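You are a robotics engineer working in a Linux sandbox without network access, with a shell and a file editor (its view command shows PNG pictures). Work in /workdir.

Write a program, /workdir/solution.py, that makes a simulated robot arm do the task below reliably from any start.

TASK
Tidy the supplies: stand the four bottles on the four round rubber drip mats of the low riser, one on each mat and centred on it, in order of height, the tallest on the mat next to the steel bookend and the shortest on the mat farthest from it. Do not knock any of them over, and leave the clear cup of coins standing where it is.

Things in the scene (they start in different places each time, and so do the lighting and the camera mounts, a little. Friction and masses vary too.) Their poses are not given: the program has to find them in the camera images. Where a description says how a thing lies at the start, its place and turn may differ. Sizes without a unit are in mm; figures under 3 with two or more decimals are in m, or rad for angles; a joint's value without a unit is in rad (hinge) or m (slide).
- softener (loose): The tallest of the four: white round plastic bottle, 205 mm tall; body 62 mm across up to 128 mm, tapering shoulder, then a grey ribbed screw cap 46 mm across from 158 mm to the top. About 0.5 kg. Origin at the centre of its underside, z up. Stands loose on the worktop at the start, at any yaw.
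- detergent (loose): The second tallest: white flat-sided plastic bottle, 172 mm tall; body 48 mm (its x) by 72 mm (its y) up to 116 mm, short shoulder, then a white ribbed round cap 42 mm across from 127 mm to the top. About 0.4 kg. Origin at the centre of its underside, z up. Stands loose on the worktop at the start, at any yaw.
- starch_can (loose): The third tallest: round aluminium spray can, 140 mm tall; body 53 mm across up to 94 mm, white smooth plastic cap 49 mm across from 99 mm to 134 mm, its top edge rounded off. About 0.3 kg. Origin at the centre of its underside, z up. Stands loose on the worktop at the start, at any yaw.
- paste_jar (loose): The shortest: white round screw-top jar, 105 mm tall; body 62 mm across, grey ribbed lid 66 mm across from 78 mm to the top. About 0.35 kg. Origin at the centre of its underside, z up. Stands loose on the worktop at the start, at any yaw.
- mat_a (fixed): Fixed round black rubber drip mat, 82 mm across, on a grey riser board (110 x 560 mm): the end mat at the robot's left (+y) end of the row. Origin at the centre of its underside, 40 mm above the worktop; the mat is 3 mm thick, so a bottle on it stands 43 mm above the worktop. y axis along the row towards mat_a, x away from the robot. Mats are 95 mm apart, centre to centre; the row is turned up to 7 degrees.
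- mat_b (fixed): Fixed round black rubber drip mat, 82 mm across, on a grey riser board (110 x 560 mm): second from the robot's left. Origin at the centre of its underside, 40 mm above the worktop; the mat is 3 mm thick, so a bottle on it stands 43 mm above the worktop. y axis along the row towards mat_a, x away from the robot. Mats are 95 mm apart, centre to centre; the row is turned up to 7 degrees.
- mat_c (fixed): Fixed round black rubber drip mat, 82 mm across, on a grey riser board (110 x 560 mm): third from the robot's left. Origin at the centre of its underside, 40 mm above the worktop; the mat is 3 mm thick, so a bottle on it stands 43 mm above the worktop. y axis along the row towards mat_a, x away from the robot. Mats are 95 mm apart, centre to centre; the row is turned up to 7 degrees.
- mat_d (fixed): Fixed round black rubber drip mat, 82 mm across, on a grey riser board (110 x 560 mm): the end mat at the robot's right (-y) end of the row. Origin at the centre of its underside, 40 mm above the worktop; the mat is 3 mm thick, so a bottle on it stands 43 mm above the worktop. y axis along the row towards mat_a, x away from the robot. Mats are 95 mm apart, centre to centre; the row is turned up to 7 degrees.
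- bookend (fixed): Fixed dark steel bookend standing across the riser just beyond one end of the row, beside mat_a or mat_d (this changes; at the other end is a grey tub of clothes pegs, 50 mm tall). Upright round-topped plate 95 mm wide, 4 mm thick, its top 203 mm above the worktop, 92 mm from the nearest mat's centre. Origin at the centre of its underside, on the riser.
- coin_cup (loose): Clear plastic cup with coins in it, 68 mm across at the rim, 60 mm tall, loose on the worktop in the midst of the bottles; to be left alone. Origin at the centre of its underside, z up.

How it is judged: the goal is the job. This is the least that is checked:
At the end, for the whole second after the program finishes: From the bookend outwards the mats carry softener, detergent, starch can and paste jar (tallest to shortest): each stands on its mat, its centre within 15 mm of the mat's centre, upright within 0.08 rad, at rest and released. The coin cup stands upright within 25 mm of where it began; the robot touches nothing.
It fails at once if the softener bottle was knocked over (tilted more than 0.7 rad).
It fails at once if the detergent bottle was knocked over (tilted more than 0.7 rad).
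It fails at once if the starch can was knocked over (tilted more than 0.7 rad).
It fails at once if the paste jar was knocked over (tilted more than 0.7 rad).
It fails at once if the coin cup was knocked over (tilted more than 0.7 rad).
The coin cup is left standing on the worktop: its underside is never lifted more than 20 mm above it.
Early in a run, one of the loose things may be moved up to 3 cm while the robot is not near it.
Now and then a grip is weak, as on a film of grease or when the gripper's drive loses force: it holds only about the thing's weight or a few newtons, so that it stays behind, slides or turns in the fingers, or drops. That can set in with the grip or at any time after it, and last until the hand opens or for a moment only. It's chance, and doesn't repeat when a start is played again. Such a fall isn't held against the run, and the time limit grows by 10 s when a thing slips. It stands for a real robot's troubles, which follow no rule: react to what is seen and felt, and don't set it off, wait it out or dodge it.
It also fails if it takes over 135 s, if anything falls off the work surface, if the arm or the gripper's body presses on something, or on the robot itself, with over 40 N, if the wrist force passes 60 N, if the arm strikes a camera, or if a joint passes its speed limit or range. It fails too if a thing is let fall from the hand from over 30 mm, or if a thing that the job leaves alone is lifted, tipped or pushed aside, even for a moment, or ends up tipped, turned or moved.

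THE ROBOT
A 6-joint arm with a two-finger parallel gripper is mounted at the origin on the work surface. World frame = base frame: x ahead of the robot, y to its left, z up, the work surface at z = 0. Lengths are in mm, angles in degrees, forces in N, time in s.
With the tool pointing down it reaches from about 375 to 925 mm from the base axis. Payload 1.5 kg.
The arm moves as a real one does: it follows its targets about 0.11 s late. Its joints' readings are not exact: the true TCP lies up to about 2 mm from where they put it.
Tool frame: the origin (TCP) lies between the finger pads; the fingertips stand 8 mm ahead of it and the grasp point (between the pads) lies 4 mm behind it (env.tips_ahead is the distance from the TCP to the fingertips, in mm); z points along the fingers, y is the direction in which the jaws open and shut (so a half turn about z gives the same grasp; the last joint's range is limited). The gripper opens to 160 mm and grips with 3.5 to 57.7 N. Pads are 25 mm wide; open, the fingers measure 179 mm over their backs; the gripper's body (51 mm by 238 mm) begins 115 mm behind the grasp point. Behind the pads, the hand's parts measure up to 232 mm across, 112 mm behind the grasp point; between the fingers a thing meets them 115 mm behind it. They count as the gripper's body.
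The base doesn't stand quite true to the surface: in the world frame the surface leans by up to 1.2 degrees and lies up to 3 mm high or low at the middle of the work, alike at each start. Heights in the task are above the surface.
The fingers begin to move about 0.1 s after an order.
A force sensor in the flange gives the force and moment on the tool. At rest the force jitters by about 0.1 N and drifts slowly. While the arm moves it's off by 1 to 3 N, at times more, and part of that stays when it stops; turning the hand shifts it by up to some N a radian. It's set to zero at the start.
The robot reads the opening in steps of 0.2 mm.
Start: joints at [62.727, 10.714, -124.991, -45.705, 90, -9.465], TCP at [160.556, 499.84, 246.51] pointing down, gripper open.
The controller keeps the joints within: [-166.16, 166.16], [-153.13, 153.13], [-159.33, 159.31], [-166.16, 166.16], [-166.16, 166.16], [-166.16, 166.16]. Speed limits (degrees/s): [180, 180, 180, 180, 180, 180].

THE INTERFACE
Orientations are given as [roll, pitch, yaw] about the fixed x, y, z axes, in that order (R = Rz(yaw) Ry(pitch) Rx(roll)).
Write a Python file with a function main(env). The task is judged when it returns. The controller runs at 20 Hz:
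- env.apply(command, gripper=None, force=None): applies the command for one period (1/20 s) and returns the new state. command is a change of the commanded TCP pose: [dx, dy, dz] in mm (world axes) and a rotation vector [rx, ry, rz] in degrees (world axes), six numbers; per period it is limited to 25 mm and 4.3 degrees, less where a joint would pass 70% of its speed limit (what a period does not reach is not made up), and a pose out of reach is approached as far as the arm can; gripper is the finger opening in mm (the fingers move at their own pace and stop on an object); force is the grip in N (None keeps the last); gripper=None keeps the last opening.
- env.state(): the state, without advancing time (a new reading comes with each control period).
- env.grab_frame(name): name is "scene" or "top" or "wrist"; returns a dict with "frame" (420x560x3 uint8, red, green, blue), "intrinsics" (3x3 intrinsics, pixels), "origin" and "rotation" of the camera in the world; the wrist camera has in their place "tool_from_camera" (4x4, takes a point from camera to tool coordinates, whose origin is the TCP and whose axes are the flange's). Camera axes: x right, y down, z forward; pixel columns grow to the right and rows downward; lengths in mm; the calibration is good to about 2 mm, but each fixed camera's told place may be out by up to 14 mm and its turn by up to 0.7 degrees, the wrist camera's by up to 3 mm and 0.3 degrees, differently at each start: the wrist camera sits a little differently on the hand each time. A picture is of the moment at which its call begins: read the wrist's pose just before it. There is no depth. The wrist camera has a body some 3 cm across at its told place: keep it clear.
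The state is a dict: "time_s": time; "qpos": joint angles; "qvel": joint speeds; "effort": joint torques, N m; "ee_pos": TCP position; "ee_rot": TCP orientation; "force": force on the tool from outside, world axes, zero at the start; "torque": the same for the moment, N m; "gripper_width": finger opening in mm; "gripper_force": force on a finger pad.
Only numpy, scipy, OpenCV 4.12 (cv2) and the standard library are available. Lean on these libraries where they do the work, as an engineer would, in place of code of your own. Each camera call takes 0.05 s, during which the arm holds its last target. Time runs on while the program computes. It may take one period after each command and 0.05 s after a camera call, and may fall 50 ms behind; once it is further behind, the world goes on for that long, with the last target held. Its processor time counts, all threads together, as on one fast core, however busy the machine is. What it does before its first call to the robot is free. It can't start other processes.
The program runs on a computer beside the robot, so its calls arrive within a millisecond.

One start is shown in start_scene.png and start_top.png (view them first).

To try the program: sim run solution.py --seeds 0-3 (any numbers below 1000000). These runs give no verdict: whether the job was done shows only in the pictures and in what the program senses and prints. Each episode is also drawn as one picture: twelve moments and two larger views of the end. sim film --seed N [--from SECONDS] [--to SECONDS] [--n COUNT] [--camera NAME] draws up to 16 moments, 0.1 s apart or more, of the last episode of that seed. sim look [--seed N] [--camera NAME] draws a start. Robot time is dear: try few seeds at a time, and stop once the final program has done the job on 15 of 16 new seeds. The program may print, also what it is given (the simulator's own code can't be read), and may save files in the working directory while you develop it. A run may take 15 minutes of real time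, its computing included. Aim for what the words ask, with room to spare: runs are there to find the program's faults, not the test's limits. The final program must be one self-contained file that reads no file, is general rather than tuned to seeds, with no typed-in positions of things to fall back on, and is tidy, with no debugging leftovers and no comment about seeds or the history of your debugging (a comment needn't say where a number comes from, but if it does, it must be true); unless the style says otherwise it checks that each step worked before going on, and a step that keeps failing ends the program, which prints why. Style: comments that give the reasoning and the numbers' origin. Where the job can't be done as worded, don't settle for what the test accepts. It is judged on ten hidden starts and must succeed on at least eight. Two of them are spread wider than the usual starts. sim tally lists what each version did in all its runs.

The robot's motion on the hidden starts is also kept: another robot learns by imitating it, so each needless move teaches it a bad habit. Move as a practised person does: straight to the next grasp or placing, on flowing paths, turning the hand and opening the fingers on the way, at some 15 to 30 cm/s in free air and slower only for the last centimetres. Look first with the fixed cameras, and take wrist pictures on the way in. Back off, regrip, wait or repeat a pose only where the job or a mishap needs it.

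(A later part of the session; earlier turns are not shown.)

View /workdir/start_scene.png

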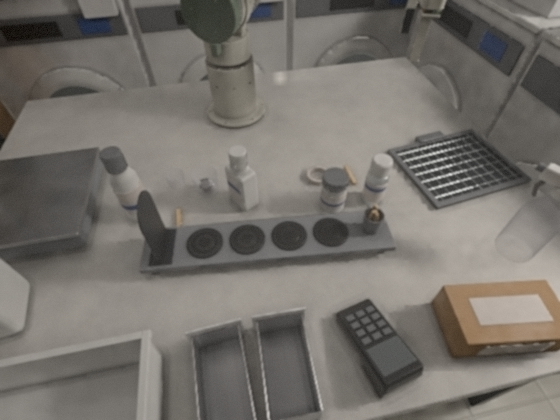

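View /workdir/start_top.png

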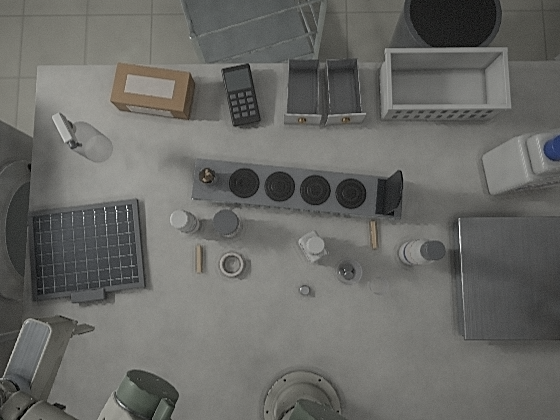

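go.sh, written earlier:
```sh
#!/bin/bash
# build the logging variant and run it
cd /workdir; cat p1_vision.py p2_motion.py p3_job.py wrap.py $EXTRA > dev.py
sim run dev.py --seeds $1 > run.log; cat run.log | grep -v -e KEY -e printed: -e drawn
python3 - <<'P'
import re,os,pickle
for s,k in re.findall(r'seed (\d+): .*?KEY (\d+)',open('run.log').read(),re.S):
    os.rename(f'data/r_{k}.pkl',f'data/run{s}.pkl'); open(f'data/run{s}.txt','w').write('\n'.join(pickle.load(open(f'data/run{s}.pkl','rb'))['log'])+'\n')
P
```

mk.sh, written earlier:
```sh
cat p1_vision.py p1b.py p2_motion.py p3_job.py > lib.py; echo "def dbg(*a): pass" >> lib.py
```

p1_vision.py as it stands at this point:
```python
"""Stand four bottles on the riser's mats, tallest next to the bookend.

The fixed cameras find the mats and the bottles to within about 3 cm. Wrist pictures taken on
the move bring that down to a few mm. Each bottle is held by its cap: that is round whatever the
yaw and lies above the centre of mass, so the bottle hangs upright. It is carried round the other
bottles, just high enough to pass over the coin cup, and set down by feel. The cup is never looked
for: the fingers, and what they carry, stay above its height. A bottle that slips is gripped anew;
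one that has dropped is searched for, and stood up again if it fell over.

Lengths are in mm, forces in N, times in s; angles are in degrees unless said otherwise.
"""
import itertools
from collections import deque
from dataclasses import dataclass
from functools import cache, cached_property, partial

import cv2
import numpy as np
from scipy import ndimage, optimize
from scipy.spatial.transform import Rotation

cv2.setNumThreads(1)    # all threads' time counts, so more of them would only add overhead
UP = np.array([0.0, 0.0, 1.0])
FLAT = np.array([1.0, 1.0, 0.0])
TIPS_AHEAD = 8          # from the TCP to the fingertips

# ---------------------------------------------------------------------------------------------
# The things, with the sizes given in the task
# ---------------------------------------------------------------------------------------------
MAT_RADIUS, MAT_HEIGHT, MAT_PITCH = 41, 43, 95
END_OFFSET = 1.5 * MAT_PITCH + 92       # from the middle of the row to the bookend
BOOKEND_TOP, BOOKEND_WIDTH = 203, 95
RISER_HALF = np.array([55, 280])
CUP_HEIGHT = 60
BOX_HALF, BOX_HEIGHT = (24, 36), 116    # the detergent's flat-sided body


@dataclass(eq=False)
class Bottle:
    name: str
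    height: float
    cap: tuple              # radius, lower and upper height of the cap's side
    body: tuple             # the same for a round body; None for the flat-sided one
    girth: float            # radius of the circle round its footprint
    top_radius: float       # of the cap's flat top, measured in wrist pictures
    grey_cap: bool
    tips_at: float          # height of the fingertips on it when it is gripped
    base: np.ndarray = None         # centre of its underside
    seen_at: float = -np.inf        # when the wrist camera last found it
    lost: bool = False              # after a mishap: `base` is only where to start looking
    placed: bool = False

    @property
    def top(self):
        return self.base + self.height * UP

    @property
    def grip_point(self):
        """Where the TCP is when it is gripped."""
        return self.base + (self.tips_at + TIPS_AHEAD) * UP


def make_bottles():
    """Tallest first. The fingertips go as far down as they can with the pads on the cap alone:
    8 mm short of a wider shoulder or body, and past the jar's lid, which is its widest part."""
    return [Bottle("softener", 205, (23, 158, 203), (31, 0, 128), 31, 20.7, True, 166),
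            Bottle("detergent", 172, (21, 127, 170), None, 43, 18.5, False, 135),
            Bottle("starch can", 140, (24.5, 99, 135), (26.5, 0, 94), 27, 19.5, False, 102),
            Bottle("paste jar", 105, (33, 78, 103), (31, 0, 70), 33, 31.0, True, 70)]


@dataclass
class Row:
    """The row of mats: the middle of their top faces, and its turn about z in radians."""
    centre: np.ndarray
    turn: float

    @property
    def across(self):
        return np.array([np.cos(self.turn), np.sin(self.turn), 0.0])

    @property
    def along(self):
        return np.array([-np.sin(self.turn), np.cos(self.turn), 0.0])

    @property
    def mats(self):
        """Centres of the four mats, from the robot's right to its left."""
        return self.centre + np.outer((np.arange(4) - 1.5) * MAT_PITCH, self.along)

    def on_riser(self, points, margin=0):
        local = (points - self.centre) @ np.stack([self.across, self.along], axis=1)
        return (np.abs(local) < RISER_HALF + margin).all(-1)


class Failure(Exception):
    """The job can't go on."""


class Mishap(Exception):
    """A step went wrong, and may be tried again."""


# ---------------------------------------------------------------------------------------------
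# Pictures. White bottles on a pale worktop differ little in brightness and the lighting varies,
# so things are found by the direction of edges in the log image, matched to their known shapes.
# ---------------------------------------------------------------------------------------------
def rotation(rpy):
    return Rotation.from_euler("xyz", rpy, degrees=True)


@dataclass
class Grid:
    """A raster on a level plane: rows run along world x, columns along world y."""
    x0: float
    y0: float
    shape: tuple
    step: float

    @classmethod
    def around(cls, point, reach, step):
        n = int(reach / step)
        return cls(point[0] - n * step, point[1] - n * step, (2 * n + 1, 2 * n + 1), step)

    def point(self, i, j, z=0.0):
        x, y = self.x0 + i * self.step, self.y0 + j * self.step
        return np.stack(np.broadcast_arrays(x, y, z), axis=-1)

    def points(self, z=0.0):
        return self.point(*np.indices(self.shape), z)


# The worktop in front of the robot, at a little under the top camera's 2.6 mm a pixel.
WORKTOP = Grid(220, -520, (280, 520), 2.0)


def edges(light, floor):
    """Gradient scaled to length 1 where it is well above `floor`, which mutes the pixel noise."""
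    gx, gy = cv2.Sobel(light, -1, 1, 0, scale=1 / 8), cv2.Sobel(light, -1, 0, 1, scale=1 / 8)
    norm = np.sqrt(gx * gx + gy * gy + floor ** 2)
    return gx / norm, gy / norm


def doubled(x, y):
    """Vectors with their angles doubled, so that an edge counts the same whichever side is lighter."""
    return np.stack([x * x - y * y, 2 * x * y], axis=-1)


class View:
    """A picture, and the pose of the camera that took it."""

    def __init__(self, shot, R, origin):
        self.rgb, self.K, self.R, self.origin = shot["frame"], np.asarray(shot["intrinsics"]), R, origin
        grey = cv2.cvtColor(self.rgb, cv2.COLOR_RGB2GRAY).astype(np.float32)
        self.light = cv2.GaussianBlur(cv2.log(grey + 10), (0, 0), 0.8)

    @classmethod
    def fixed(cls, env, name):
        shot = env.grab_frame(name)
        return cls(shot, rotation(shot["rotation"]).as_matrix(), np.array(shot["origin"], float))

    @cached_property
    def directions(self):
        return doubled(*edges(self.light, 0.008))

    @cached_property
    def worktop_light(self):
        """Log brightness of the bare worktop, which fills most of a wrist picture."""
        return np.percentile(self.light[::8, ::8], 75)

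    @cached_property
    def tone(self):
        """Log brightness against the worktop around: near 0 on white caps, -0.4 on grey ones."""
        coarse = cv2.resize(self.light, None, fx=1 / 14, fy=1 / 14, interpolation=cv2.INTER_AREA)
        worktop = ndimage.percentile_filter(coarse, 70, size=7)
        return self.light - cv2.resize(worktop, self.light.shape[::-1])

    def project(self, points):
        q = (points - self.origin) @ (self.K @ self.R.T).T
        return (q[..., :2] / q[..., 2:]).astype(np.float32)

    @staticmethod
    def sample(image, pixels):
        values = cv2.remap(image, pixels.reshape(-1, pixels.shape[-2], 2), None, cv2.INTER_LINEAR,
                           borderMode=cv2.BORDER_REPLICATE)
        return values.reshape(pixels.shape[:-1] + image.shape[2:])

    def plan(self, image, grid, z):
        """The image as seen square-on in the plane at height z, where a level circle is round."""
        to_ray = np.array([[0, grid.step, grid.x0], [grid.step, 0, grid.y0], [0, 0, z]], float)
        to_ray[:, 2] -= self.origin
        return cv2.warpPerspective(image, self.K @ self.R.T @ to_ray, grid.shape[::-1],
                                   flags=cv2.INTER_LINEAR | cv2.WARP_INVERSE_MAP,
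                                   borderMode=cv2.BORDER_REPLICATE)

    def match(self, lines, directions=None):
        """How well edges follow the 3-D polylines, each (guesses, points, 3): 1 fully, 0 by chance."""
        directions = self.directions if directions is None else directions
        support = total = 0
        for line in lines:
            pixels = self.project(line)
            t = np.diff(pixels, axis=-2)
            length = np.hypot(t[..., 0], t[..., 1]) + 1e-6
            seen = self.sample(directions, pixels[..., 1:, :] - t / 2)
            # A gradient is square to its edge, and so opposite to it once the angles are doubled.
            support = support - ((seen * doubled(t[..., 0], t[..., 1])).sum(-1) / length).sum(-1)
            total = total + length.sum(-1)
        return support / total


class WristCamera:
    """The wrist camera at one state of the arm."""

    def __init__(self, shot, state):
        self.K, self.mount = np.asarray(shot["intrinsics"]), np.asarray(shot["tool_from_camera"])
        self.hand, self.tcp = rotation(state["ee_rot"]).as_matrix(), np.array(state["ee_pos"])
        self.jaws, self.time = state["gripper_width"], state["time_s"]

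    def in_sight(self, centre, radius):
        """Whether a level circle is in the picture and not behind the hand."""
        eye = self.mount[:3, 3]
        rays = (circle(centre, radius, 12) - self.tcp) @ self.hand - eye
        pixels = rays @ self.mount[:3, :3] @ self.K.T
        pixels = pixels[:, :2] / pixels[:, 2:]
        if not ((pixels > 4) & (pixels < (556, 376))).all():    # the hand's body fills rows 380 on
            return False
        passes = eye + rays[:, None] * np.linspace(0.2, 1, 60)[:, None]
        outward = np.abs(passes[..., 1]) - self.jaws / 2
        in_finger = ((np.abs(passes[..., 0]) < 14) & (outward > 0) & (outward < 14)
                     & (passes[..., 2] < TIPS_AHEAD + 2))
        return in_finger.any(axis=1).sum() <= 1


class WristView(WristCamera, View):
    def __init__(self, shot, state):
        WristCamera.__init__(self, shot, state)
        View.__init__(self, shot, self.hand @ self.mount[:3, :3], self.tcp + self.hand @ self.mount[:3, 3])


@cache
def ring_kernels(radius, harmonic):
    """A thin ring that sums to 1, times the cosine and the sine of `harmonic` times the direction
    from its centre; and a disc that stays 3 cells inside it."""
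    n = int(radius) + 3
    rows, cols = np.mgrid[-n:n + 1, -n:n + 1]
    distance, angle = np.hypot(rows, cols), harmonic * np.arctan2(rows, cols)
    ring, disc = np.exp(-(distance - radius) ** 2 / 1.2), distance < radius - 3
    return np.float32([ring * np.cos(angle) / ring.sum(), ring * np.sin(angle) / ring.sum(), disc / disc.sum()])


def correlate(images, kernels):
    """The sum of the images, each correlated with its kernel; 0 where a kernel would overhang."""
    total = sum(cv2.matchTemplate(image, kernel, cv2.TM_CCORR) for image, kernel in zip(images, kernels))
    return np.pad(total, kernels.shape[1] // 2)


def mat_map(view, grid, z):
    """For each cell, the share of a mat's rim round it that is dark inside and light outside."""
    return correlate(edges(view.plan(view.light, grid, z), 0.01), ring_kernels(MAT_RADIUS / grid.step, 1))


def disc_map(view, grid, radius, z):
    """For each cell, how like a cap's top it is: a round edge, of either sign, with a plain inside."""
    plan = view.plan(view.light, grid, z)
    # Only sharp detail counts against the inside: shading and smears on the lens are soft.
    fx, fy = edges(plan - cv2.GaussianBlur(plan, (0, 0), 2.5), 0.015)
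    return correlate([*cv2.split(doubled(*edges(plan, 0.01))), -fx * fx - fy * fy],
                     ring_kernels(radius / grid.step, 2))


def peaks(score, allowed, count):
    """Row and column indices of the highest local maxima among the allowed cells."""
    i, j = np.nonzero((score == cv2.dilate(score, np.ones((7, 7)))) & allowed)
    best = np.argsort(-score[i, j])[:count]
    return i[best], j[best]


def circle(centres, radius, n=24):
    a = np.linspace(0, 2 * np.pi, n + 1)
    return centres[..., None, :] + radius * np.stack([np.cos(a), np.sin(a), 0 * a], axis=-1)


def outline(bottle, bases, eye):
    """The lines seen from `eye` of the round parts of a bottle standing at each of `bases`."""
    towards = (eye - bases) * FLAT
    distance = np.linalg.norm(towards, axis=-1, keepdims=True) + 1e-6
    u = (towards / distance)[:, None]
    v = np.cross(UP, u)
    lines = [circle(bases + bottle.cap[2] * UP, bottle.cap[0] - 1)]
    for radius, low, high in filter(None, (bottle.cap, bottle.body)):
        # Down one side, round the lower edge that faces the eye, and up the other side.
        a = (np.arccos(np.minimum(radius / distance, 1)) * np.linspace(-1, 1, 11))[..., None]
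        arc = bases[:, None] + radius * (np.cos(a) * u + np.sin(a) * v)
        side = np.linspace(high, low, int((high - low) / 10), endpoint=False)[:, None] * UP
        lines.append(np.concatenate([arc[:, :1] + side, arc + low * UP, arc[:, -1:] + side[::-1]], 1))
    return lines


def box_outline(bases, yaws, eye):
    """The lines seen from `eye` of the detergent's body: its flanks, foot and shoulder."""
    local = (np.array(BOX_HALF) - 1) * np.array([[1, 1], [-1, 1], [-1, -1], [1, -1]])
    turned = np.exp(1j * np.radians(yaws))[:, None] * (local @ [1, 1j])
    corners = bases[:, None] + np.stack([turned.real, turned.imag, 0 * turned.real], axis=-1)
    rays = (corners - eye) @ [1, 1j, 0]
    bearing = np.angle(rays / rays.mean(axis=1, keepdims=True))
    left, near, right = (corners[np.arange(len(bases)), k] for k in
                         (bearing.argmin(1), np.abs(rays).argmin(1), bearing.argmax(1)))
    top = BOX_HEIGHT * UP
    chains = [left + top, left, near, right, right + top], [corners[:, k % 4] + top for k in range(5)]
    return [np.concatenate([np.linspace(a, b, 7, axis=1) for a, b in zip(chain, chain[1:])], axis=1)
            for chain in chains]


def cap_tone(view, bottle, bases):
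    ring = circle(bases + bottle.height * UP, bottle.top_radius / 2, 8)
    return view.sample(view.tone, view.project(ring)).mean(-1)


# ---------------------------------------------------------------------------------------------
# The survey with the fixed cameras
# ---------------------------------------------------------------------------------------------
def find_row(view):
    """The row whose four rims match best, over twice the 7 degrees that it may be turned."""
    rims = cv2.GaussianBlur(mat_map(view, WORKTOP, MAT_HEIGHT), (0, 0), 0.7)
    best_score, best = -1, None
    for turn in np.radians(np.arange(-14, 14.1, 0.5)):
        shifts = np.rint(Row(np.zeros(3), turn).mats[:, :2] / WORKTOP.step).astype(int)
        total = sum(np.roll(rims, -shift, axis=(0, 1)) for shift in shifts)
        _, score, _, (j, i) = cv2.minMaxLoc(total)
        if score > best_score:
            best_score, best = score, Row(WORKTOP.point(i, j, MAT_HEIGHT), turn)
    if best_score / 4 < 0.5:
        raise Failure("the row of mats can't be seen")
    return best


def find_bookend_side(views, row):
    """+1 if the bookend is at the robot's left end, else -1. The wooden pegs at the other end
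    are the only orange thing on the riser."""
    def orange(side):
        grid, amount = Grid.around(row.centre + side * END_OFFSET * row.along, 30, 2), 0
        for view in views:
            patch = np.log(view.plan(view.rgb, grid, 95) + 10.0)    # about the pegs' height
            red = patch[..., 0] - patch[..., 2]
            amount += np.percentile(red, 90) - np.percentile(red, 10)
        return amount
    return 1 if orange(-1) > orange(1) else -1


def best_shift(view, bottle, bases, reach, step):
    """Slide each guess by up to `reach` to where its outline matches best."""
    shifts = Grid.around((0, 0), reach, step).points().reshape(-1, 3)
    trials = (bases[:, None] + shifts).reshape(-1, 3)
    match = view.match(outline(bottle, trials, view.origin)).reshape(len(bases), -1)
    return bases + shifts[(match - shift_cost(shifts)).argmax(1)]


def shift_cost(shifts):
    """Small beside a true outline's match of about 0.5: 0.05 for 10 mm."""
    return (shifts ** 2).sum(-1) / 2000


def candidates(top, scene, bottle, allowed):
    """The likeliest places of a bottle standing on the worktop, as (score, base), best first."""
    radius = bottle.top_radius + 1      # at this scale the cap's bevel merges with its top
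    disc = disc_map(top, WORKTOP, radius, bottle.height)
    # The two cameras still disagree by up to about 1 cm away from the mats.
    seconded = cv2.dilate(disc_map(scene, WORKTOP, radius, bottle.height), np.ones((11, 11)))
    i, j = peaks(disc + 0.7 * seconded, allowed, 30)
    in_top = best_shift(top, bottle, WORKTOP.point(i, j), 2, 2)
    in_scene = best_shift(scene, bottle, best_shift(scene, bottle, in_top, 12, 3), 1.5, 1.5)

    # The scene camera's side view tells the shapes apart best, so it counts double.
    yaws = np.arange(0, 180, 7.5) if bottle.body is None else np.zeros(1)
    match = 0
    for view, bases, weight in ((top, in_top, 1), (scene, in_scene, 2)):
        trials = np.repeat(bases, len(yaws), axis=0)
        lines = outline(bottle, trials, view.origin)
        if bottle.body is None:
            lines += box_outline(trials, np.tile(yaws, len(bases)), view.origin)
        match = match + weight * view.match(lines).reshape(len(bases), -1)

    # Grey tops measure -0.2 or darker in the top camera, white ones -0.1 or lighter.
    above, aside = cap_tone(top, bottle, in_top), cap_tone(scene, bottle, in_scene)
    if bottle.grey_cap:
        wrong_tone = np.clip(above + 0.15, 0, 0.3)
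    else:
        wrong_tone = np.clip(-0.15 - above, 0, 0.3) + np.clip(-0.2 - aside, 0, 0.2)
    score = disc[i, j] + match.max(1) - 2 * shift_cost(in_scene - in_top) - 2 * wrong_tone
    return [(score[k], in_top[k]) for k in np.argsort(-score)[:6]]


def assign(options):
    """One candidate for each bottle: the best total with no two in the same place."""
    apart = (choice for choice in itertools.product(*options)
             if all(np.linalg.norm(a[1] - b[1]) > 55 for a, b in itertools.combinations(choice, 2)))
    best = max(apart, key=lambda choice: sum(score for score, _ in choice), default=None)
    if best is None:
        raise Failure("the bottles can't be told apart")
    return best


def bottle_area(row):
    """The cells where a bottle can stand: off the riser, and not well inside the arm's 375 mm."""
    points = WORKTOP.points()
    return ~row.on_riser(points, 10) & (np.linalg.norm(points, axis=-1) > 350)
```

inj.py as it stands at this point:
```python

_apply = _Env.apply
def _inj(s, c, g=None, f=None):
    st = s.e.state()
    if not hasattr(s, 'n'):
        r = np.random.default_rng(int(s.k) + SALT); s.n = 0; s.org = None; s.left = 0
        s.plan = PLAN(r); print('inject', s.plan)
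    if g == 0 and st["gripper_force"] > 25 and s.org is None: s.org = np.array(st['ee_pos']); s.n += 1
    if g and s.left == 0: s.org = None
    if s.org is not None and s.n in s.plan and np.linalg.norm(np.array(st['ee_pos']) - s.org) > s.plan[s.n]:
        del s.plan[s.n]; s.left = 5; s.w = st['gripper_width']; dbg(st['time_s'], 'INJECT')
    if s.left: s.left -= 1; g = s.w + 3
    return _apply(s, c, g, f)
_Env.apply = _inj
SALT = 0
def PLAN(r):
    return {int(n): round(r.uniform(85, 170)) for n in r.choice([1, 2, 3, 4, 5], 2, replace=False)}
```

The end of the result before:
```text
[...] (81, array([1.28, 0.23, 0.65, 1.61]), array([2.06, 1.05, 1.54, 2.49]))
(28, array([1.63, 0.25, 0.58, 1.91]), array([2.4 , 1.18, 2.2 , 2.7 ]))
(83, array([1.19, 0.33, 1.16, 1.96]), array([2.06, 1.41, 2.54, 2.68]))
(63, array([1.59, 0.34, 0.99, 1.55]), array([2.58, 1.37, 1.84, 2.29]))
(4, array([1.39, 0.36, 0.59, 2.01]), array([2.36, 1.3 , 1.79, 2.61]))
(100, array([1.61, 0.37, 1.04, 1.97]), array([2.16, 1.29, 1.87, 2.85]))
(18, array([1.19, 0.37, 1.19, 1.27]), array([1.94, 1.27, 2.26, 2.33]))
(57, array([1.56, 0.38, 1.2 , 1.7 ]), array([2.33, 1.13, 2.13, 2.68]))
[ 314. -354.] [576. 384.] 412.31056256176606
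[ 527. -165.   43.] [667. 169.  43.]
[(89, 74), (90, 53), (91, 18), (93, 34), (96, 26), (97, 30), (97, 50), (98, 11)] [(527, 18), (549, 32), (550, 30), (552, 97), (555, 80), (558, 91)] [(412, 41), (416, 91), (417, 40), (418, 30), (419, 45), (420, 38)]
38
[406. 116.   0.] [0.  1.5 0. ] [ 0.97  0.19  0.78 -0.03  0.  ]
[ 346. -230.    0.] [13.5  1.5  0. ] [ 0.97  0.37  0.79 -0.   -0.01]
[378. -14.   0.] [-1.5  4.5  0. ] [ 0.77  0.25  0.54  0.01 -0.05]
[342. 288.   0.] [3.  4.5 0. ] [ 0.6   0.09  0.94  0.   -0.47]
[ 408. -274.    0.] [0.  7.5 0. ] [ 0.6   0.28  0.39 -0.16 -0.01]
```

```bash
cd /workdir; sed -i 's/np.linalg.norm(a\[1\] - b\[1\]) > 55/np.linalg.norm(a[1] - b[1]) > 70/' p1_vision.py; sh mk.sh; python3 t6.py | head -7; cp lib.py lib_b.py; sed -i 's/\[corners\[:, k % 4\] + top for k in range(5)\]/[right + top, near + top, left + top]/' lib.py; echo; python3 t6.py | head -7; sh mk.sh
```

```text
(26, array([1.07, 0.37, 0.13, 1.95]), array([1.9 , 1.57, 1.06, 2.88]))
(73, array([1.48, 0.15, 1.01, 2.45]), array([2.16, 1.06, 2.03, 2.92]))
(38, array([1.71, 0.2 , 1.07, 1.7 ]), array([2.42, 0.97, 1.89, 2.37]))
(28, array([1.63, 0.25, 0.58, 1.91]), array([2.4 , 1.18, 2.2 , 2.7 ]))
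(81, array([1.28, 0.3 , 0.65, 1.61]), array([2.06, 1.05, 1.54, 2.49]))
(100, array([1.61, 0.37, 1.04, 1.97]), array([2.16, 1.29, 1.87, 2.85]))
(57, array([1.56, 0.38, 1.2 , 1.99]), array([2.33, 1.13, 2.13, 2.68]))

(26, array([1.07, 0.34, 0.13, 1.95]), array([1.9 , 1.68, 1.06, 2.88]))
(38, array([1.71, 0.23, 0.89, 1.7 ]), array([2.42, 0.96, 1.89, 2.37]))
(73, array([1.48, 0.24, 1.03, 2.45]), array([2.16, 1.23, 2.03, 2.92]))
(28, array([1.63, 0.3 , 0.65, 1.91]), array([2.4 , 1.27, 2.2 , 2.7 ]))
(60, array([1.13, 0.31, 0.94, 1.33]), array([1.98, 1.27, 1.76, 2.51]))
(1, array([1.34, 0.35, 0.76, 1.59]), array([2.19, 1.39, 2.05, 2.58]))
(45, array([1.92, 0.35, 1.23, 2.07]), array([2.62, 1.47, 2.13, 2.74]))
```

```bash
cd /workdir; python3 - <<'E'
s=open('inj.py').read(); s=s[:s.index("def PLAN")]+'''def PLAN(r):
    return {1: 100, 4: 110}
'''
open('inj.py','w').write(s)
E
EXTRA=inj.py ./go.sh 20,26,27,28,29; grep -E "lying|STAND|NO T|INJ" data/run2{0,6,7,8,9}.txt
```

```text
seed 20: ran (55.57 s, 1.82 s of it while the program computed)
  peaks (forces smoothed over 0.04 s; joint_speed as a share of its limit): {'wrist_N': 5.15, 'joint_speed': 0.39}
    inject {1: 100, 4: 110}
    4.7 s, paste jar: it slipped out of the fingers
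    16.4 s, paste jar: it is not seen standing where it was set down
    26.2 s, paste jar: it is not seen standing where it was set down
    35.3 s, paste jar: it is not seen standing where it was set down
    44.7 s, paste jar: it is not seen standing where it was set down
    54.1 s, paste jar: it is not seen standing where it was set down
    Stopped: the paste jar could not be put away in 6 tries
seed 26: ran (11.11 s, 0.86 s of it while the program computed)
  peaks (forces smoothed over 0.04 s; joint_speed as a share of its limit): {'wrist_N': 5.94, 'joint_speed': 0.37}
    inject {1: 100, 4: 110}
    5.3 s, starch can: it slipped out of the fingers
    Stopped: the starch can has fallen where the hand can't get at its cap
seed 27: ran (46.4 s, 1.55 s of it while the program computed)
  peaks (forces smoothed over 0.04 s; joint_speed as a share of its limit): {'wrist_N': 51.6, 'joint_speed': 0.54}
    inject {1: 100, 4: 110}
    5.7 s, starch can: it slipped out of the fingers
    16.7 s, starch can: it is not seen standing where it was set down
    30.2 s, starch can: it is not seen standing where it was set down
    39.6 s, starch can: it is not seen standing where it was set down
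    44.9 s, starch can: the hand met something
    Stopped: the hand met something
seed 28: ran (17.62 s, 1.62 s of it while the program computed)
  peaks (forces smoothed over 0.04 s; joint_speed as a share of its limit): {'wrist_N': 5.74, 'joint_speed': 0.28}
    inject {1: 100, 4: 110}
    5.9 s, starch can: it slipped out of the fingers
    Stopped: the starch can can't be found
seed 29: ran (55.15 s, 1.55 s of it while the program computed)
  peaks (forces smoothed over 0.04 s; joint_speed as a share of its limit): {'wrist_N': 4.94, 'joint_speed': 0.33}
    inject {1: 100, 4: 110}
    4.8 s, paste jar: it slipped out of the fingers
    15.6 s, paste jar: it is not seen standing where it was set down
    24.7 s, paste jar: it is not seen standing where it was set down
    33.7 s, paste jar: it is not seen standing where it was set down
    44.7 s, paste jar: it is not seen standing where it was set down
    53.7 s, paste jar: it is not seen standing where it was set down
    Stopped: the paste jar could not be put away in 6 tries
5 run
data/run20.txt:3.95 INJECT
data/run20.txt:7.05 lying paste jar 0.65 [383.32 300.39  33.  ] 111.00
data/run20.txt:10.93 lying paste jar 0.62 [382.32 303.39  33.  ] 111.00
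data/run20.txt:10.93 STAND [368.7  338.87  28.  ] -69.00 74.23
data/run20.txt:19.18 lying paste jar 0.63 [382.31 292.19  33.  ] 112.00
data/run20.txt:20.72 lying paste jar 0.66 [383.31 293.19  33.  ] 114.00
data/run20.txt:20.72 STAND [367.85 327.9   28.  ] -66.00 68.59
data/run20.txt:28.92 lying paste jar 0.66 [383.24 282.37  33.  ] 115.00
data/run20.txt:29.84 lying paste jar 0.63 [384.24 281.37  33.  ] 115.00
data/run20.txt:29.84 STAND [368.18 315.81  28.  ] -65.00 58.85
data/run20.txt:38.09 lying paste jar 0.67 [387.48 270.7   33.  ] 117.00
data/run20.txt:39.12 lying paste jar 0.70 [387.48 271.7   33.  ] 117.00
data/run20.txt:39.12 STAND [370.23 305.56  28.  ] -63.00 51.55
data/run20.txt:47.42 lying paste jar 0.63 [393.33 260.32  33.  ] 120.00
data/run20.txt:48.62 lying paste jar 0.68 [391.33 261.32  33.  ] 117.00
data/run20.txt:48.62 STAND [374.08 295.18  28.  ] -63.00 40.56
data/run26.txt:4.64 INJECT
data/run26.txt:7.44 lying starch can 0.47 [278.13 114.41  27.  ] 21.00
data/run26.txt:8.19 lying starch can 0.65 [258.13 106.41  27.  ] 202.00
data/run26.txt:9.61 lying starch can 0.70 [258.13 105.41  27.  ] 202.00
data/run26.txt:9.61 STAND [214.56  87.81  22.  ] 22.00 132.18
data/run27.txt:4.95 INJECT
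data/run27.txt:7.90 lying starch can 0.66 [435.83 113.42  27.  ] 175.00
data/run27.txt:10.85 lying starch can 0.61 [431.83 109.42  27.  ] 175.00
data/run27.txt:10.85 STAND [385.01 113.52  22.  ] -5.00 66.00
data/run27.txt:19.32 lying starch can 0.37 [354.67 196.67  27.  ] 118.00
data/run27.txt:21.88 lying starch can 0.58 [446.67 109.67  27.  ] 171.00
data/run27.txt:24.46 lying starch can 0.60 [446.67 109.67  27.  ] 171.00
data/run27.txt:24.46 STAND [400.25 117.03  22.  ] -9.00 66.00
data/run27.txt:32.87 lying starch can 0.63 [458.14 104.95  27.  ] 172.00
data/run27.txt:33.94 lying starch can 0.57 [458.14 104.95  27.  ] 171.00
data/run27.txt:33.94 STAND [411.72 112.3   22.  ] -9.00 66.00
data/run27.txt:42.29 lying starch can 0.58 [472.61  99.22  27.  ] 170.00
data/run27.txt:43.35 lying starch can 0.54 [472.61  99.22  27.  ] 171.00
data/run27.txt:43.35 STAND [426.19 106.57  22.  ] -9.00 66.00
data/run28.txt:5.12 INJECT
data/run28.txt:8.32 lying starch can 0.51 [452.75 107.94  27.  ] 129.00
data/run28.txt:10.44 lying starch can 0.49 [446.75 103.94  27.  ] 123.00
data/run28.txt:12.80 lying starch can 0.36 [751.75 373.94  27.  ] 89.00
data/run28.txt:15.94 lying starch can 0.40 [429.75 132.94  27.  ] 127.00
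data/run29.txt:4.17 INJECT
data/run29.txt:6.92 lying paste jar 0.67 [421.82 373.2   33.  ] 149.00
data/run29.txt:10.19 lying paste jar 0.70 [419.82 375.2   33.  ] 148.00
data/run29.txt:10.19 STAND [387.6  395.34  28.  ] -32.00 95.45
data/run29.txt:18.34 lying paste jar 0.73 [430.36 367.87  33.  ] 149.00
data/run29.txt:19.27 lying paste jar 0.73 [430.36 367.87  33.  ] 149.00
data/run29.txt:19.27 STAND [397.79 387.44  28.  ] -31.00 86.33
data/run29.txt:27.43 lying paste jar 0.72 [441.07 359.83  33.  ] 150.00
data/run29.txt:28.34 lying paste jar 0.72 [442.07 359.83  33.  ] 150.00
data/run29.txt:28.34 STAND [409.17 378.83  28.  ] -30.00 76.95
data/run29.txt:36.44 lying paste jar 0.75 [451.96 352.08  33.  ] 151.00
data/run29.txt:39.31 lying paste jar 0.78 [452.96 352.08  33.  ] 151.00
data/run29.txt:39.31 STAND [419.73 370.5   28.  ] -29.00 68.83
data/run29.txt:47.41 lying paste jar 0.75 [464.02 345.62  33.  ] 151.00
data/run29.txt:48.30 lying paste jar 0.77 [464.02 344.62  33.  ] 152.00
data/run29.txt:48.30 STAND [430.46 362.46  28.  ] -28.00 61.96
```

```bash
cd /workdir; cat p1_vision.py p1b.py
```

```bash
cd /workdir; cat p2_motion.py
```

```bash
cd /workdir; cat p3_job.py; cat go.sh inj.py wrap.py
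```

```text
"""Stand four bottles on the riser's mats, tallest next to the bookend.

The fixed cameras find the mats and the bottles to within about 3 cm. Wrist pictures taken on
the move bring that down to a few mm. Each bottle is held by its cap: that is round whatever the
yaw and lies above the centre of mass, so the bottle hangs upright. It is carried round the other
bottles, just high enough to pass over the coin cup, and set down by feel. The cup is never looked
for: the fingers, and what they carry, stay above its height. A bottle that slips is gripped anew;
one that has dropped is searched for, and stood up again if it fell over.

Lengths are in mm, forces in N, times in s; angles are in degrees unless said otherwise.
"""
import itertools
from collections import deque
from dataclasses import dataclass
from functools import cache, cached_property, partial

import cv2
import numpy as np
from scipy import ndimage, optimize
from scipy.spatial.transform import Rotation

cv2.setNumThreads(1)    # all threads' time counts, so more of them would only add overhead
UP = np.array([0.0, 0.0, 1.0])
FLAT = np.array([1.0, 1.0, 0.0])
TIPS_AHEAD = 8          # from the TCP to the fingertips

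# ---------------------------------------------------------------------------------------------
# The things, with the sizes given in the task
# ---------------------------------------------------------------------------------------------
MAT_RADIUS, MAT_HEIGHT, MAT_PITCH = 41, 43, 95
END_OFFSET = 1.5 * MAT_PITCH + 92       # from the middle of the row to the bookend
BOOKEND_TOP, BOOKEND_WIDTH = 203, 95
RISER_HALF = np.array([55, 280])
CUP_HEIGHT = 60
BOX_HALF, BOX_HEIGHT = (24, 36), 116    # the detergent's flat-sided body


@dataclass(eq=False)
class Bottle:
    name: str
    height: float
    cap: tuple              # radius, lower and upper height of the cap's side
    body: tuple             # the same for a round body; None for the flat-sided one
    girth: float            # radius of the circle round its footprint
    top_radius: float       # of the cap's flat top, measured in wrist pictures
    grey_cap: bool
    tips_at: float          # height of the fingertips on it when it is gripped
    base: np.ndarray = None         # centre of its underside
    seen_at: float = -np.inf        # when the wrist camera last found it
    lost: bool = False              # after a mishap: `base` is only where to start looking
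    placed: bool = False

    @property
    def top(self):
        return self.base + self.height * UP

    @property
    def grip_point(self):
        """Where the TCP is when it is gripped."""
        return self.base + (self.tips_at + TIPS_AHEAD) * UP


def make_bottles():
    """Tallest first. The fingertips go as far down as they can with the pads on the cap alone:
    8 mm short of a wider shoulder or body, and past the jar's lid, which is its widest part."""
    return [Bottle("softener", 205, (23, 158, 203), (31, 0, 128), 31, 20.7, True, 166),
            Bottle("detergent", 172, (21, 127, 170), None, 43, 18.5, False, 135),
            Bottle("starch can", 140, (24.5, 99, 135), (26.5, 0, 94), 27, 19.5, False, 102),
            Bottle("paste jar", 105, (33, 78, 103), (31, 0, 70), 33, 31.0, True, 70)]


@dataclass
class Row:
    """The row of mats: the middle of their top faces, and its turn about z in radians."""
    centre: np.ndarray
    turn: float

    @property
    def across(self):
        return np.array([np.cos(self.turn), np.sin(self.turn), 0.0])

    @property
    def along(self):
        return np.array([-np.sin(self.turn), np.cos(self.turn), 0.0])

    @property
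    def mats(self):
        """Centres of the four mats, from the robot's right to its left."""
        return self.centre + np.outer((np.arange(4) - 1.5) * MAT_PITCH, self.along)

    def on_riser(self, points, margin=0):
        local = (points - self.centre) @ np.stack([self.across, self.along], axis=1)
        return (np.abs(local) < RISER_HALF + margin).all(-1)


class Failure(Exception):
    """The job can't go on."""


class Mishap(Exception):
    """A step went wrong, and may be tried again."""


# ---------------------------------------------------------------------------------------------
# Pictures. White bottles on a pale worktop differ little in brightness and the lighting varies,
# so things are found by the direction of edges in the log image, matched to their known shapes.
# ---------------------------------------------------------------------------------------------
def rotation(rpy):
    return Rotation.from_euler("xyz", rpy, degrees=True)


@dataclass
class Grid:
    """A raster on a level plane: rows run along world x, columns along world y."""
    x0: float
    y0: float
    shape: tuple
    step: float

    @classmethod
    def around(cls, point, reach, step):
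        n = int(reach / step)
        return cls(point[0] - n * step, point[1] - n * step, (2 * n + 1, 2 * n + 1), step)

    def point(self, i, j, z=0.0):
        x, y = self.x0 + i * self.step, self.y0 + j * self.step
        return np.stack(np.broadcast_arrays(x, y, z), axis=-1)

    def points(self, z=0.0):
        return self.point(*np.indices(self.shape), z)


# The worktop in front of the robot, at a little under the top camera's 2.6 mm a pixel.
WORKTOP = Grid(220, -520, (280, 520), 2.0)


def edges(light, floor):
    """Gradient scaled to length 1 where it is well above `floor`, which mutes the pixel noise."""
    gx, gy = cv2.Sobel(light, -1, 1, 0, scale=1 / 8), cv2.Sobel(light, -1, 0, 1, scale=1 / 8)
    norm = np.sqrt(gx * gx + gy * gy + floor ** 2)
    return gx / norm, gy / norm


def doubled(x, y):
    """Vectors with their angles doubled, so that an edge counts the same whichever side is lighter."""
    return np.stack([x * x - y * y, 2 * x * y], axis=-1)


class View:
    """A picture, and the pose of the camera that took it."""

    def __init__(self, shot, R, origin):
        self.rgb, self.K, self.R, self.origin = shot["frame"], np.asarray(shot["intrinsics"]), R, origin
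        grey = cv2.cvtColor(self.rgb, cv2.COLOR_RGB2GRAY).astype(np.float32)
        self.light = cv2.GaussianBlur(cv2.log(grey + 10), (0, 0), 0.8)

    @classmethod
    def fixed(cls, env, name):
        shot = env.grab_frame(name)
        return cls(shot, rotation(shot["rotation"]).as_matrix(), np.array(shot["origin"], float))

    @cached_property
    def directions(self):
        return doubled(*edges(self.light, 0.008))

    @cached_property
    def worktop_light(self):
        """Log brightness of the bare worktop, which fills most of a wrist picture."""
        return np.percentile(self.light[::8, ::8], 75)

    @cached_property
    def tone(self):
        """Log brightness against the worktop around: near 0 on white caps, -0.4 on grey ones."""
        coarse = cv2.resize(self.light, None, fx=1 / 14, fy=1 / 14, interpolation=cv2.INTER_AREA)
        worktop = ndimage.percentile_filter(coarse, 70, size=7)
        return self.light - cv2.resize(worktop, self.light.shape[::-1])

    def project(self, points):
        q = (points - self.origin) @ (self.K @ self.R.T).T
        return (q[..., :2] / q[..., 2:]).astype(np.float32)

    @staticmethod
    def sample(image, pixels):
        values = cv2.remap(image, pixels.reshape(-1, pixels.shape[-2], 2), None, cv2.INTER_LINEAR,
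                           borderMode=cv2.BORDER_REPLICATE)
        return values.reshape(pixels.shape[:-1] + image.shape[2:])

    def plan(self, image, grid, z):
        """The image as seen square-on in the plane at height z, where a level circle is round."""
        to_ray = np.array([[0, grid.step, grid.x0], [grid.step, 0, grid.y0], [0, 0, z]], float)
        to_ray[:, 2] -= self.origin
        return cv2.warpPerspective(image, self.K @ self.R.T @ to_ray, grid.shape[::-1],
                                   flags=cv2.INTER_LINEAR | cv2.WARP_INVERSE_MAP,
                                   borderMode=cv2.BORDER_REPLICATE)

    def match(self, lines, directions=None):
        """How well edges follow the 3-D polylines, each (guesses, points, 3): 1 fully, 0 by chance."""
        directions = self.directions if directions is None else directions
        support = total = 0
        for line in lines:
            pixels = self.project(line)
            t = np.diff(pixels, axis=-2)
            length = np.hypot(t[..., 0], t[..., 1]) + 1e-6
            seen = self.sample(directions, pixels[..., 1:, :] - t / 2)
            # A gradient is square to its edge, and so opposite to it once the angles are doubled.
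            support = support - ((seen * doubled(t[..., 0], t[..., 1])).sum(-1) / length).sum(-1)
            total = total + length.sum(-1)
        return support / total


class WristCamera:
    """The wrist camera at one state of the arm."""

    def __init__(self, shot, state):
        self.K, self.mount = np.asarray(shot["intrinsics"]), np.asarray(shot["tool_from_camera"])
        self.hand, self.tcp = rotation(state["ee_rot"]).as_matrix(), np.array(state["ee_pos"])
        self.jaws, self.time = state["gripper_width"], state["time_s"]

    def in_sight(self, centre, radius):
        """Whether a level circle is in the picture and not behind the hand."""
        eye = self.mount[:3, 3]
        rays = (circle(centre, radius, 12) - self.tcp) @ self.hand - eye
        pixels = rays @ self.mount[:3, :3] @ self.K.T
        pixels = pixels[:, :2] / pixels[:, 2:]
        if not ((pixels > 4) & (pixels < (556, 376))).all():    # the hand's body fills rows 380 on
            return False
        passes = eye + rays[:, None] * np.linspace(0.2, 1, 60)[:, None]
        outward = np.abs(passes[..., 1]) - self.jaws / 2
        in_finger = ((np.abs(passes[..., 0]) < 14) & (outward > 0) & (outward < 14)
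                     & (passes[..., 2] < TIPS_AHEAD + 2))
        return in_finger.any(axis=1).sum() <= 1


class WristView(WristCamera, View):
    def __init__(self, shot, state):
        WristCamera.__init__(self, shot, state)
        View.__init__(self, shot, self.hand @ self.mount[:3, :3], self.tcp + self.hand @ self.mount[:3, 3])


@cache
def ring_kernels(radius, harmonic):
    """A thin ring that sums to 1, times the cosine and the sine of `harmonic` times the direction
    from its centre; and a disc that stays 3 cells inside it."""
    n = int(radius) + 3
    rows, cols = np.mgrid[-n:n + 1, -n:n + 1]
    distance, angle = np.hypot(rows, cols), harmonic * np.arctan2(rows, cols)
    ring, disc = np.exp(-(distance - radius) ** 2 / 1.2), distance < radius - 3
    return np.float32([ring * np.cos(angle) / ring.sum(), ring * np.sin(angle) / ring.sum(), disc / disc.sum()])


def correlate(images, kernels):
    """The sum of the images, each correlated with its kernel; 0 where a kernel would overhang."""
    total = sum(cv2.matchTemplate(image, kernel, cv2.TM_CCORR) for image, kernel in zip(images, kernels))
    return np.pad(total, kernels.shape[1] // 2)


def mat_map(view, grid, z):
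    """For each cell, the share of a mat's rim round it that is dark inside and light outside."""
    return correlate(edges(view.plan(view.light, grid, z), 0.01), ring_kernels(MAT_RADIUS / grid.step, 1))


def disc_map(view, grid, radius, z):
    """For each cell, how like a cap's top it is: a round edge, of either sign, with a plain inside."""
    plan = view.plan(view.light, grid, z)
    # Only sharp detail counts against the inside: shading and smears on the lens are soft.
    fx, fy = edges(plan - cv2.GaussianBlur(plan, (0, 0), 2.5), 0.015)
    return correlate([*cv2.split(doubled(*edges(plan, 0.01))), -fx * fx - fy * fy],
                     ring_kernels(radius / grid.step, 2))


def peaks(score, allowed, count):
    """Row and column indices of the highest local maxima among the allowed cells."""
    i, j = np.nonzero((score == cv2.dilate(score, np.ones((7, 7)))) & allowed)
    best = np.argsort(-score[i, j])[:count]
    return i[best], j[best]


def circle(centres, radius, n=24):
    a = np.linspace(0, 2 * np.pi, n + 1)
    return centres[..., None, :] + radius * np.stack([np.cos(a), np.sin(a), 0 * a], axis=-1)


def outline(bottle, bases, eye):
    """The lines seen from `eye` of the round parts of a bottle standing at each of `bases`."""
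    towards = (eye - bases) * FLAT
    distance = np.linalg.norm(towards, axis=-1, keepdims=True) + 1e-6
    u = (towards / distance)[:, None]
    v = np.cross(UP, u)
    lines = [circle(bases + bottle.cap[2] * UP, bottle.cap[0] - 1)]
    for radius, low, high in filter(None, (bottle.cap, bottle.body)):
        # Down one side, round the lower edge that faces the eye, and up the other side.
        a = (np.arccos(np.minimum(radius / distance, 1)) * np.linspace(-1, 1, 11))[..., None]
        arc = bases[:, None] + radius * (np.cos(a) * u + np.sin(a) * v)
        side = np.linspace(high, low, int((high - low) / 10), endpoint=False)[:, None] * UP
        lines.append(np.concatenate([arc[:, :1] + side, arc + low * UP, arc[:, -1:] + side[::-1]], 1))
    return lines


def box_outline(bases, yaws, eye):
    """The lines seen from `eye` of the detergent's body: its flanks, foot and shoulder."""
    local = (np.array(BOX_HALF) - 1) * np.array([[1, 1], [-1, 1], [-1, -1], [1, -1]])
    turned = np.exp(1j * np.radians(yaws))[:, None] * (local @ [1, 1j])
    corners = bases[:, None] + np.stack([turned.real, turned.imag, 0 * turned.real], axis=-1)
    rays = (corners - eye) @ [1, 1j, 0]
    bearing = np.angle(rays / rays.mean(axis=1, keepdims=True))
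    left, near, right = (corners[np.arange(len(bases)), k] for k in
                         (bearing.argmin(1), np.abs(rays).argmin(1), bearing.argmax(1)))
    top = BOX_HEIGHT * UP
    chains = [left + top, left, near, right, right + top], [corners[:, k % 4] + top for k in range(5)]
    return [np.concatenate([np.linspace(a, b, 7, axis=1) for a, b in zip(chain, chain[1:])], axis=1)
            for chain in chains]


def cap_tone(view, bottle, bases):
    ring = circle(bases + bottle.height * UP, bottle.top_radius / 2, 8)
    return view.sample(view.tone, view.project(ring)).mean(-1)


# ---------------------------------------------------------------------------------------------
# The survey with the fixed cameras
# ---------------------------------------------------------------------------------------------
def find_row(view):
    """The row whose four rims match best, over twice the 7 degrees that it may be turned."""
    rims = cv2.GaussianBlur(mat_map(view, WORKTOP, MAT_HEIGHT), (0, 0), 0.7)
    best_score, best = -1, None
    for turn in np.radians(np.arange(-14, 14.1, 0.5)):
        shifts = np.rint(Row(np.zeros(3), turn).mats[:, :2] / WORKTOP.step).astype(int)
        total = sum(np.roll(rims, -shift, axis=(0, 1)) for shift in shifts)
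        _, score, _, (j, i) = cv2.minMaxLoc(total)
        if score > best_score:
            best_score, best = score, Row(WORKTOP.point(i, j, MAT_HEIGHT), turn)
    if best_score / 4 < 0.5:
        raise Failure("the row of mats can't be seen")
    return best


def find_bookend_side(views, row):
    """+1 if the bookend is at the robot's left end, else -1. The wooden pegs at the other end
    are the only orange thing on the riser."""
    def orange(side):
        grid, amount = Grid.around(row.centre + side * END_OFFSET * row.along, 30, 2), 0
        for view in views:
            patch = np.log(view.plan(view.rgb, grid, 95) + 10.0)    # about the pegs' height
            red = patch[..., 0] - patch[..., 2]
            amount += np.percentile(red, 90) - np.percentile(red, 10)
        return amount
    return 1 if orange(-1) > orange(1) else -1


def best_shift(view, bottle, bases, reach, step):
    """Slide each guess by up to `reach` to where its outline matches best."""
    shifts = Grid.around((0, 0), reach, step).points().reshape(-1, 3)
    trials = (bases[:, None] + shifts).reshape(-1, 3)
    match = view.match(outline(bottle, trials, view.origin)).reshape(len(bases), -1)
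    return bases + shifts[(match - shift_cost(shifts)).argmax(1)]


def shift_cost(shifts):
    """Small beside a true outline's match of about 0.5: 0.05 for 10 mm."""
    return (shifts ** 2).sum(-1) / 2000


def candidates(top, scene, bottle, allowed):
    """The likeliest places of a bottle standing on the worktop, as (score, base), best first."""
    radius = bottle.top_radius + 1      # at this scale the cap's bevel merges with its top
    disc = disc_map(top, WORKTOP, radius, bottle.height)
    # The two cameras still disagree by up to about 1 cm away from the mats.
    seconded = cv2.dilate(disc_map(scene, WORKTOP, radius, bottle.height), np.ones((11, 11)))
    i, j = peaks(disc + 0.7 * seconded, allowed, 30)
    in_top = best_shift(top, bottle, WORKTOP.point(i, j), 2, 2)
    in_scene = best_shift(scene, bottle, best_shift(scene, bottle, in_top, 12, 3), 1.5, 1.5)

    # The scene camera's side view tells the shapes apart best, so it counts double.
    yaws = np.arange(0, 180, 7.5) if bottle.body is None else np.zeros(1)
    match = 0
    for view, bases, weight in ((top, in_top, 1), (scene, in_scene, 2)):
        trials = np.repeat(bases, len(yaws), axis=0)
        lines = outline(bottle, trials, view.origin)
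        if bottle.body is None:
            lines += box_outline(trials, np.tile(yaws, len(bases)), view.origin)
        match = match + weight * view.match(lines).reshape(len(bases), -1)

    # Grey tops measure -0.2 or darker in the top camera, white ones -0.1 or lighter.
    above, aside = cap_tone(top, bottle, in_top), cap_tone(scene, bottle, in_scene)
    if bottle.grey_cap:
        wrong_tone = np.clip(above + 0.15, 0, 0.3)
    else:
        wrong_tone = np.clip(-0.15 - above, 0, 0.3) + np.clip(-0.2 - aside, 0, 0.2)
    score = disc[i, j] + match.max(1) - 2 * shift_cost(in_scene - in_top) - 2 * wrong_tone
    return [(score[k], in_top[k]) for k in np.argsort(-score)[:6]]


def assign(options):
    """One candidate for each bottle: the best total with no two in the same place."""
    apart = (choice for choice in itertools.product(*options)
             if all(np.linalg.norm(a[1] - b[1]) > 70 for a, b in itertools.combinations(choice, 2)))
    best = max(apart, key=lambda choice: sum(score for score, _ in choice), default=None)
    if best is None:
        raise Failure("the bottles can't be told apart")
    return best


def bottle_area(row):
    """The cells where a bottle can stand: off the riser, and not well inside the arm's 375 mm."""
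    points = WORKTOP.points()
    return ~row.on_riser(points, 10) & (np.linalg.norm(points, axis=-1) > 350)


# ---------------------------------------------------------------------------------------------
# A bottle that has fallen on its side
# ---------------------------------------------------------------------------------------------
def heading(yaw):
    a = np.radians(yaw)
    return np.stack([np.cos(a), np.sin(a), 0 * a], axis=-1)


def lying_outline(bottle, middles, yaws, eye):
    """The lines seen from `eye` of a bottle whose axis runs through each of `middles`, cap towards
    each of `yaws`: its two flanks, and the edges across it at the ends of body and cap."""
    axis = heading(yaws)[:, None]
    v = np.cross(eye - middles[:, None], axis)
    v /= np.linalg.norm(v, axis=-1, keepdims=True)
    a = np.linspace(-np.pi / 2, np.pi / 2, 7)[:, None]
    half_ring = np.cos(a) * np.cross(axis, v) + np.sin(a) * v
    if bottle.body:
        body = bottle.body[0] * half_ring, *bottle.body[1:]
    else:   # the box's upper face: the wide one if the axis lies low
        lift = middles[0, 2]
        body = (sum(BOX_HALF) - lift) * np.sin(a) * np.cross(UP, axis) + lift * UP, 0, BOX_HEIGHT
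    cap = bottle.cap[0] * half_ring, *bottle.cap[1:]
    across = [middles[:, None] + (at - bottle.height / 2) * axis + section
              for section, low, high in (body, cap) for at in (low, high)]
    flanks = [np.concatenate([np.linspace(p[:, k], q[:, k], n, axis=1)
                              for p, q, n in zip(across, across[1:], (9, 3, 4))], axis=1) for k in (0, -1)]
    return flanks + [across[0], across[2], across[3]]


def lying_match(view, directions, bottle, middles, yaws):
    lines = lying_outline(bottle, middles, yaws, view.origin)
    # Any straight edge fits one flank, so the worse flank counts, and the edges across as much.
    match = (np.minimum(view.match(lines[:1], directions), view.match(lines[1:2], directions))
             + view.match(lines[2:], directions)) / 2
    # Along its upper side, the body is white and the cap is white or grey.
    at = np.array([0.1, 0.2, 0.55, 0.87, 0.93]) * bottle.height
    spots = middles[:, None] + (at[:, None] - bottle.height / 2) * heading(yaws)[:, None] + 20 * UP
    tones = view.sample(view.light, view.project(spots)) - view.worktop_light
    body, cap = tones[:, :3].max(1), tones[:, 3:].mean(1)
    wrong_cap = cap - body + 0.2 if bottle.grey_cap else -0.25 - cap
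    return match - np.clip(-0.2 - body, 0, 0.3) - np.clip(wrong_cap, 0, 0.3)


def find_lying(view, bottle, near, reach, allowed):
    """The best fit of the bottle lying with its middle within `reach` of `near`, where
    `allowed(points)`. Returns the score, the middle of its axis, and the yaw of its cap end."""
    def best(middles, yaws, blur, count):
        directions = cv2.GaussianBlur(view.directions, (0, 0), blur)
        batches = np.array_split(np.arange(len(yaws)), len(yaws) // 4000 + 1)
        match = np.concatenate([lying_match(view, directions, bottle, middles[k], yaws[k]) for k in batches])
        order = np.argsort(-match)[:count]
        return match[order], middles[order], yaws[order]

    def spread(middles, yaws, shifts, turns):
        m, s, t = np.indices((len(middles), len(shifts), len(turns))).reshape(3, -1)
        return middles[m] + shifts[s], yaws[m] + turns[t]

    fits = []
    for lift in (bottle.girth,) if bottle.body else BOX_HALF:
        places = Grid.around(near, reach, 8).points(lift).reshape(-1, 3)
        places = places[allowed(places)]
        if not len(places):
            continue
        # Coarse to fine: on blurred edges first, which forgive the wide steps.
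        _, middles, yaws = best(*spread(places, np.zeros(len(places)), np.zeros((1, 3)), np.arange(0, 180, 10)), 3, 12)
        _, middles, yaws = best(*spread(middles, yaws, Grid.around((0, 0), 15, 3).points().reshape(-1, 3),
                                        np.add.outer([0, 180], [-6, -3, 0, 3, 6]).ravel()), 1.2, 30)
        match, middles, yaws = best(*spread(middles, yaws, Grid.around((0, 0), 2, 1).points().reshape(-1, 3),
                                            np.arange(-2, 3)), 0.6, 1)
        fits.append((match[0], middles[0], yaws[0]))
    return max(fits, key=lambda fit: fit[0], default=(0, None, None))
```

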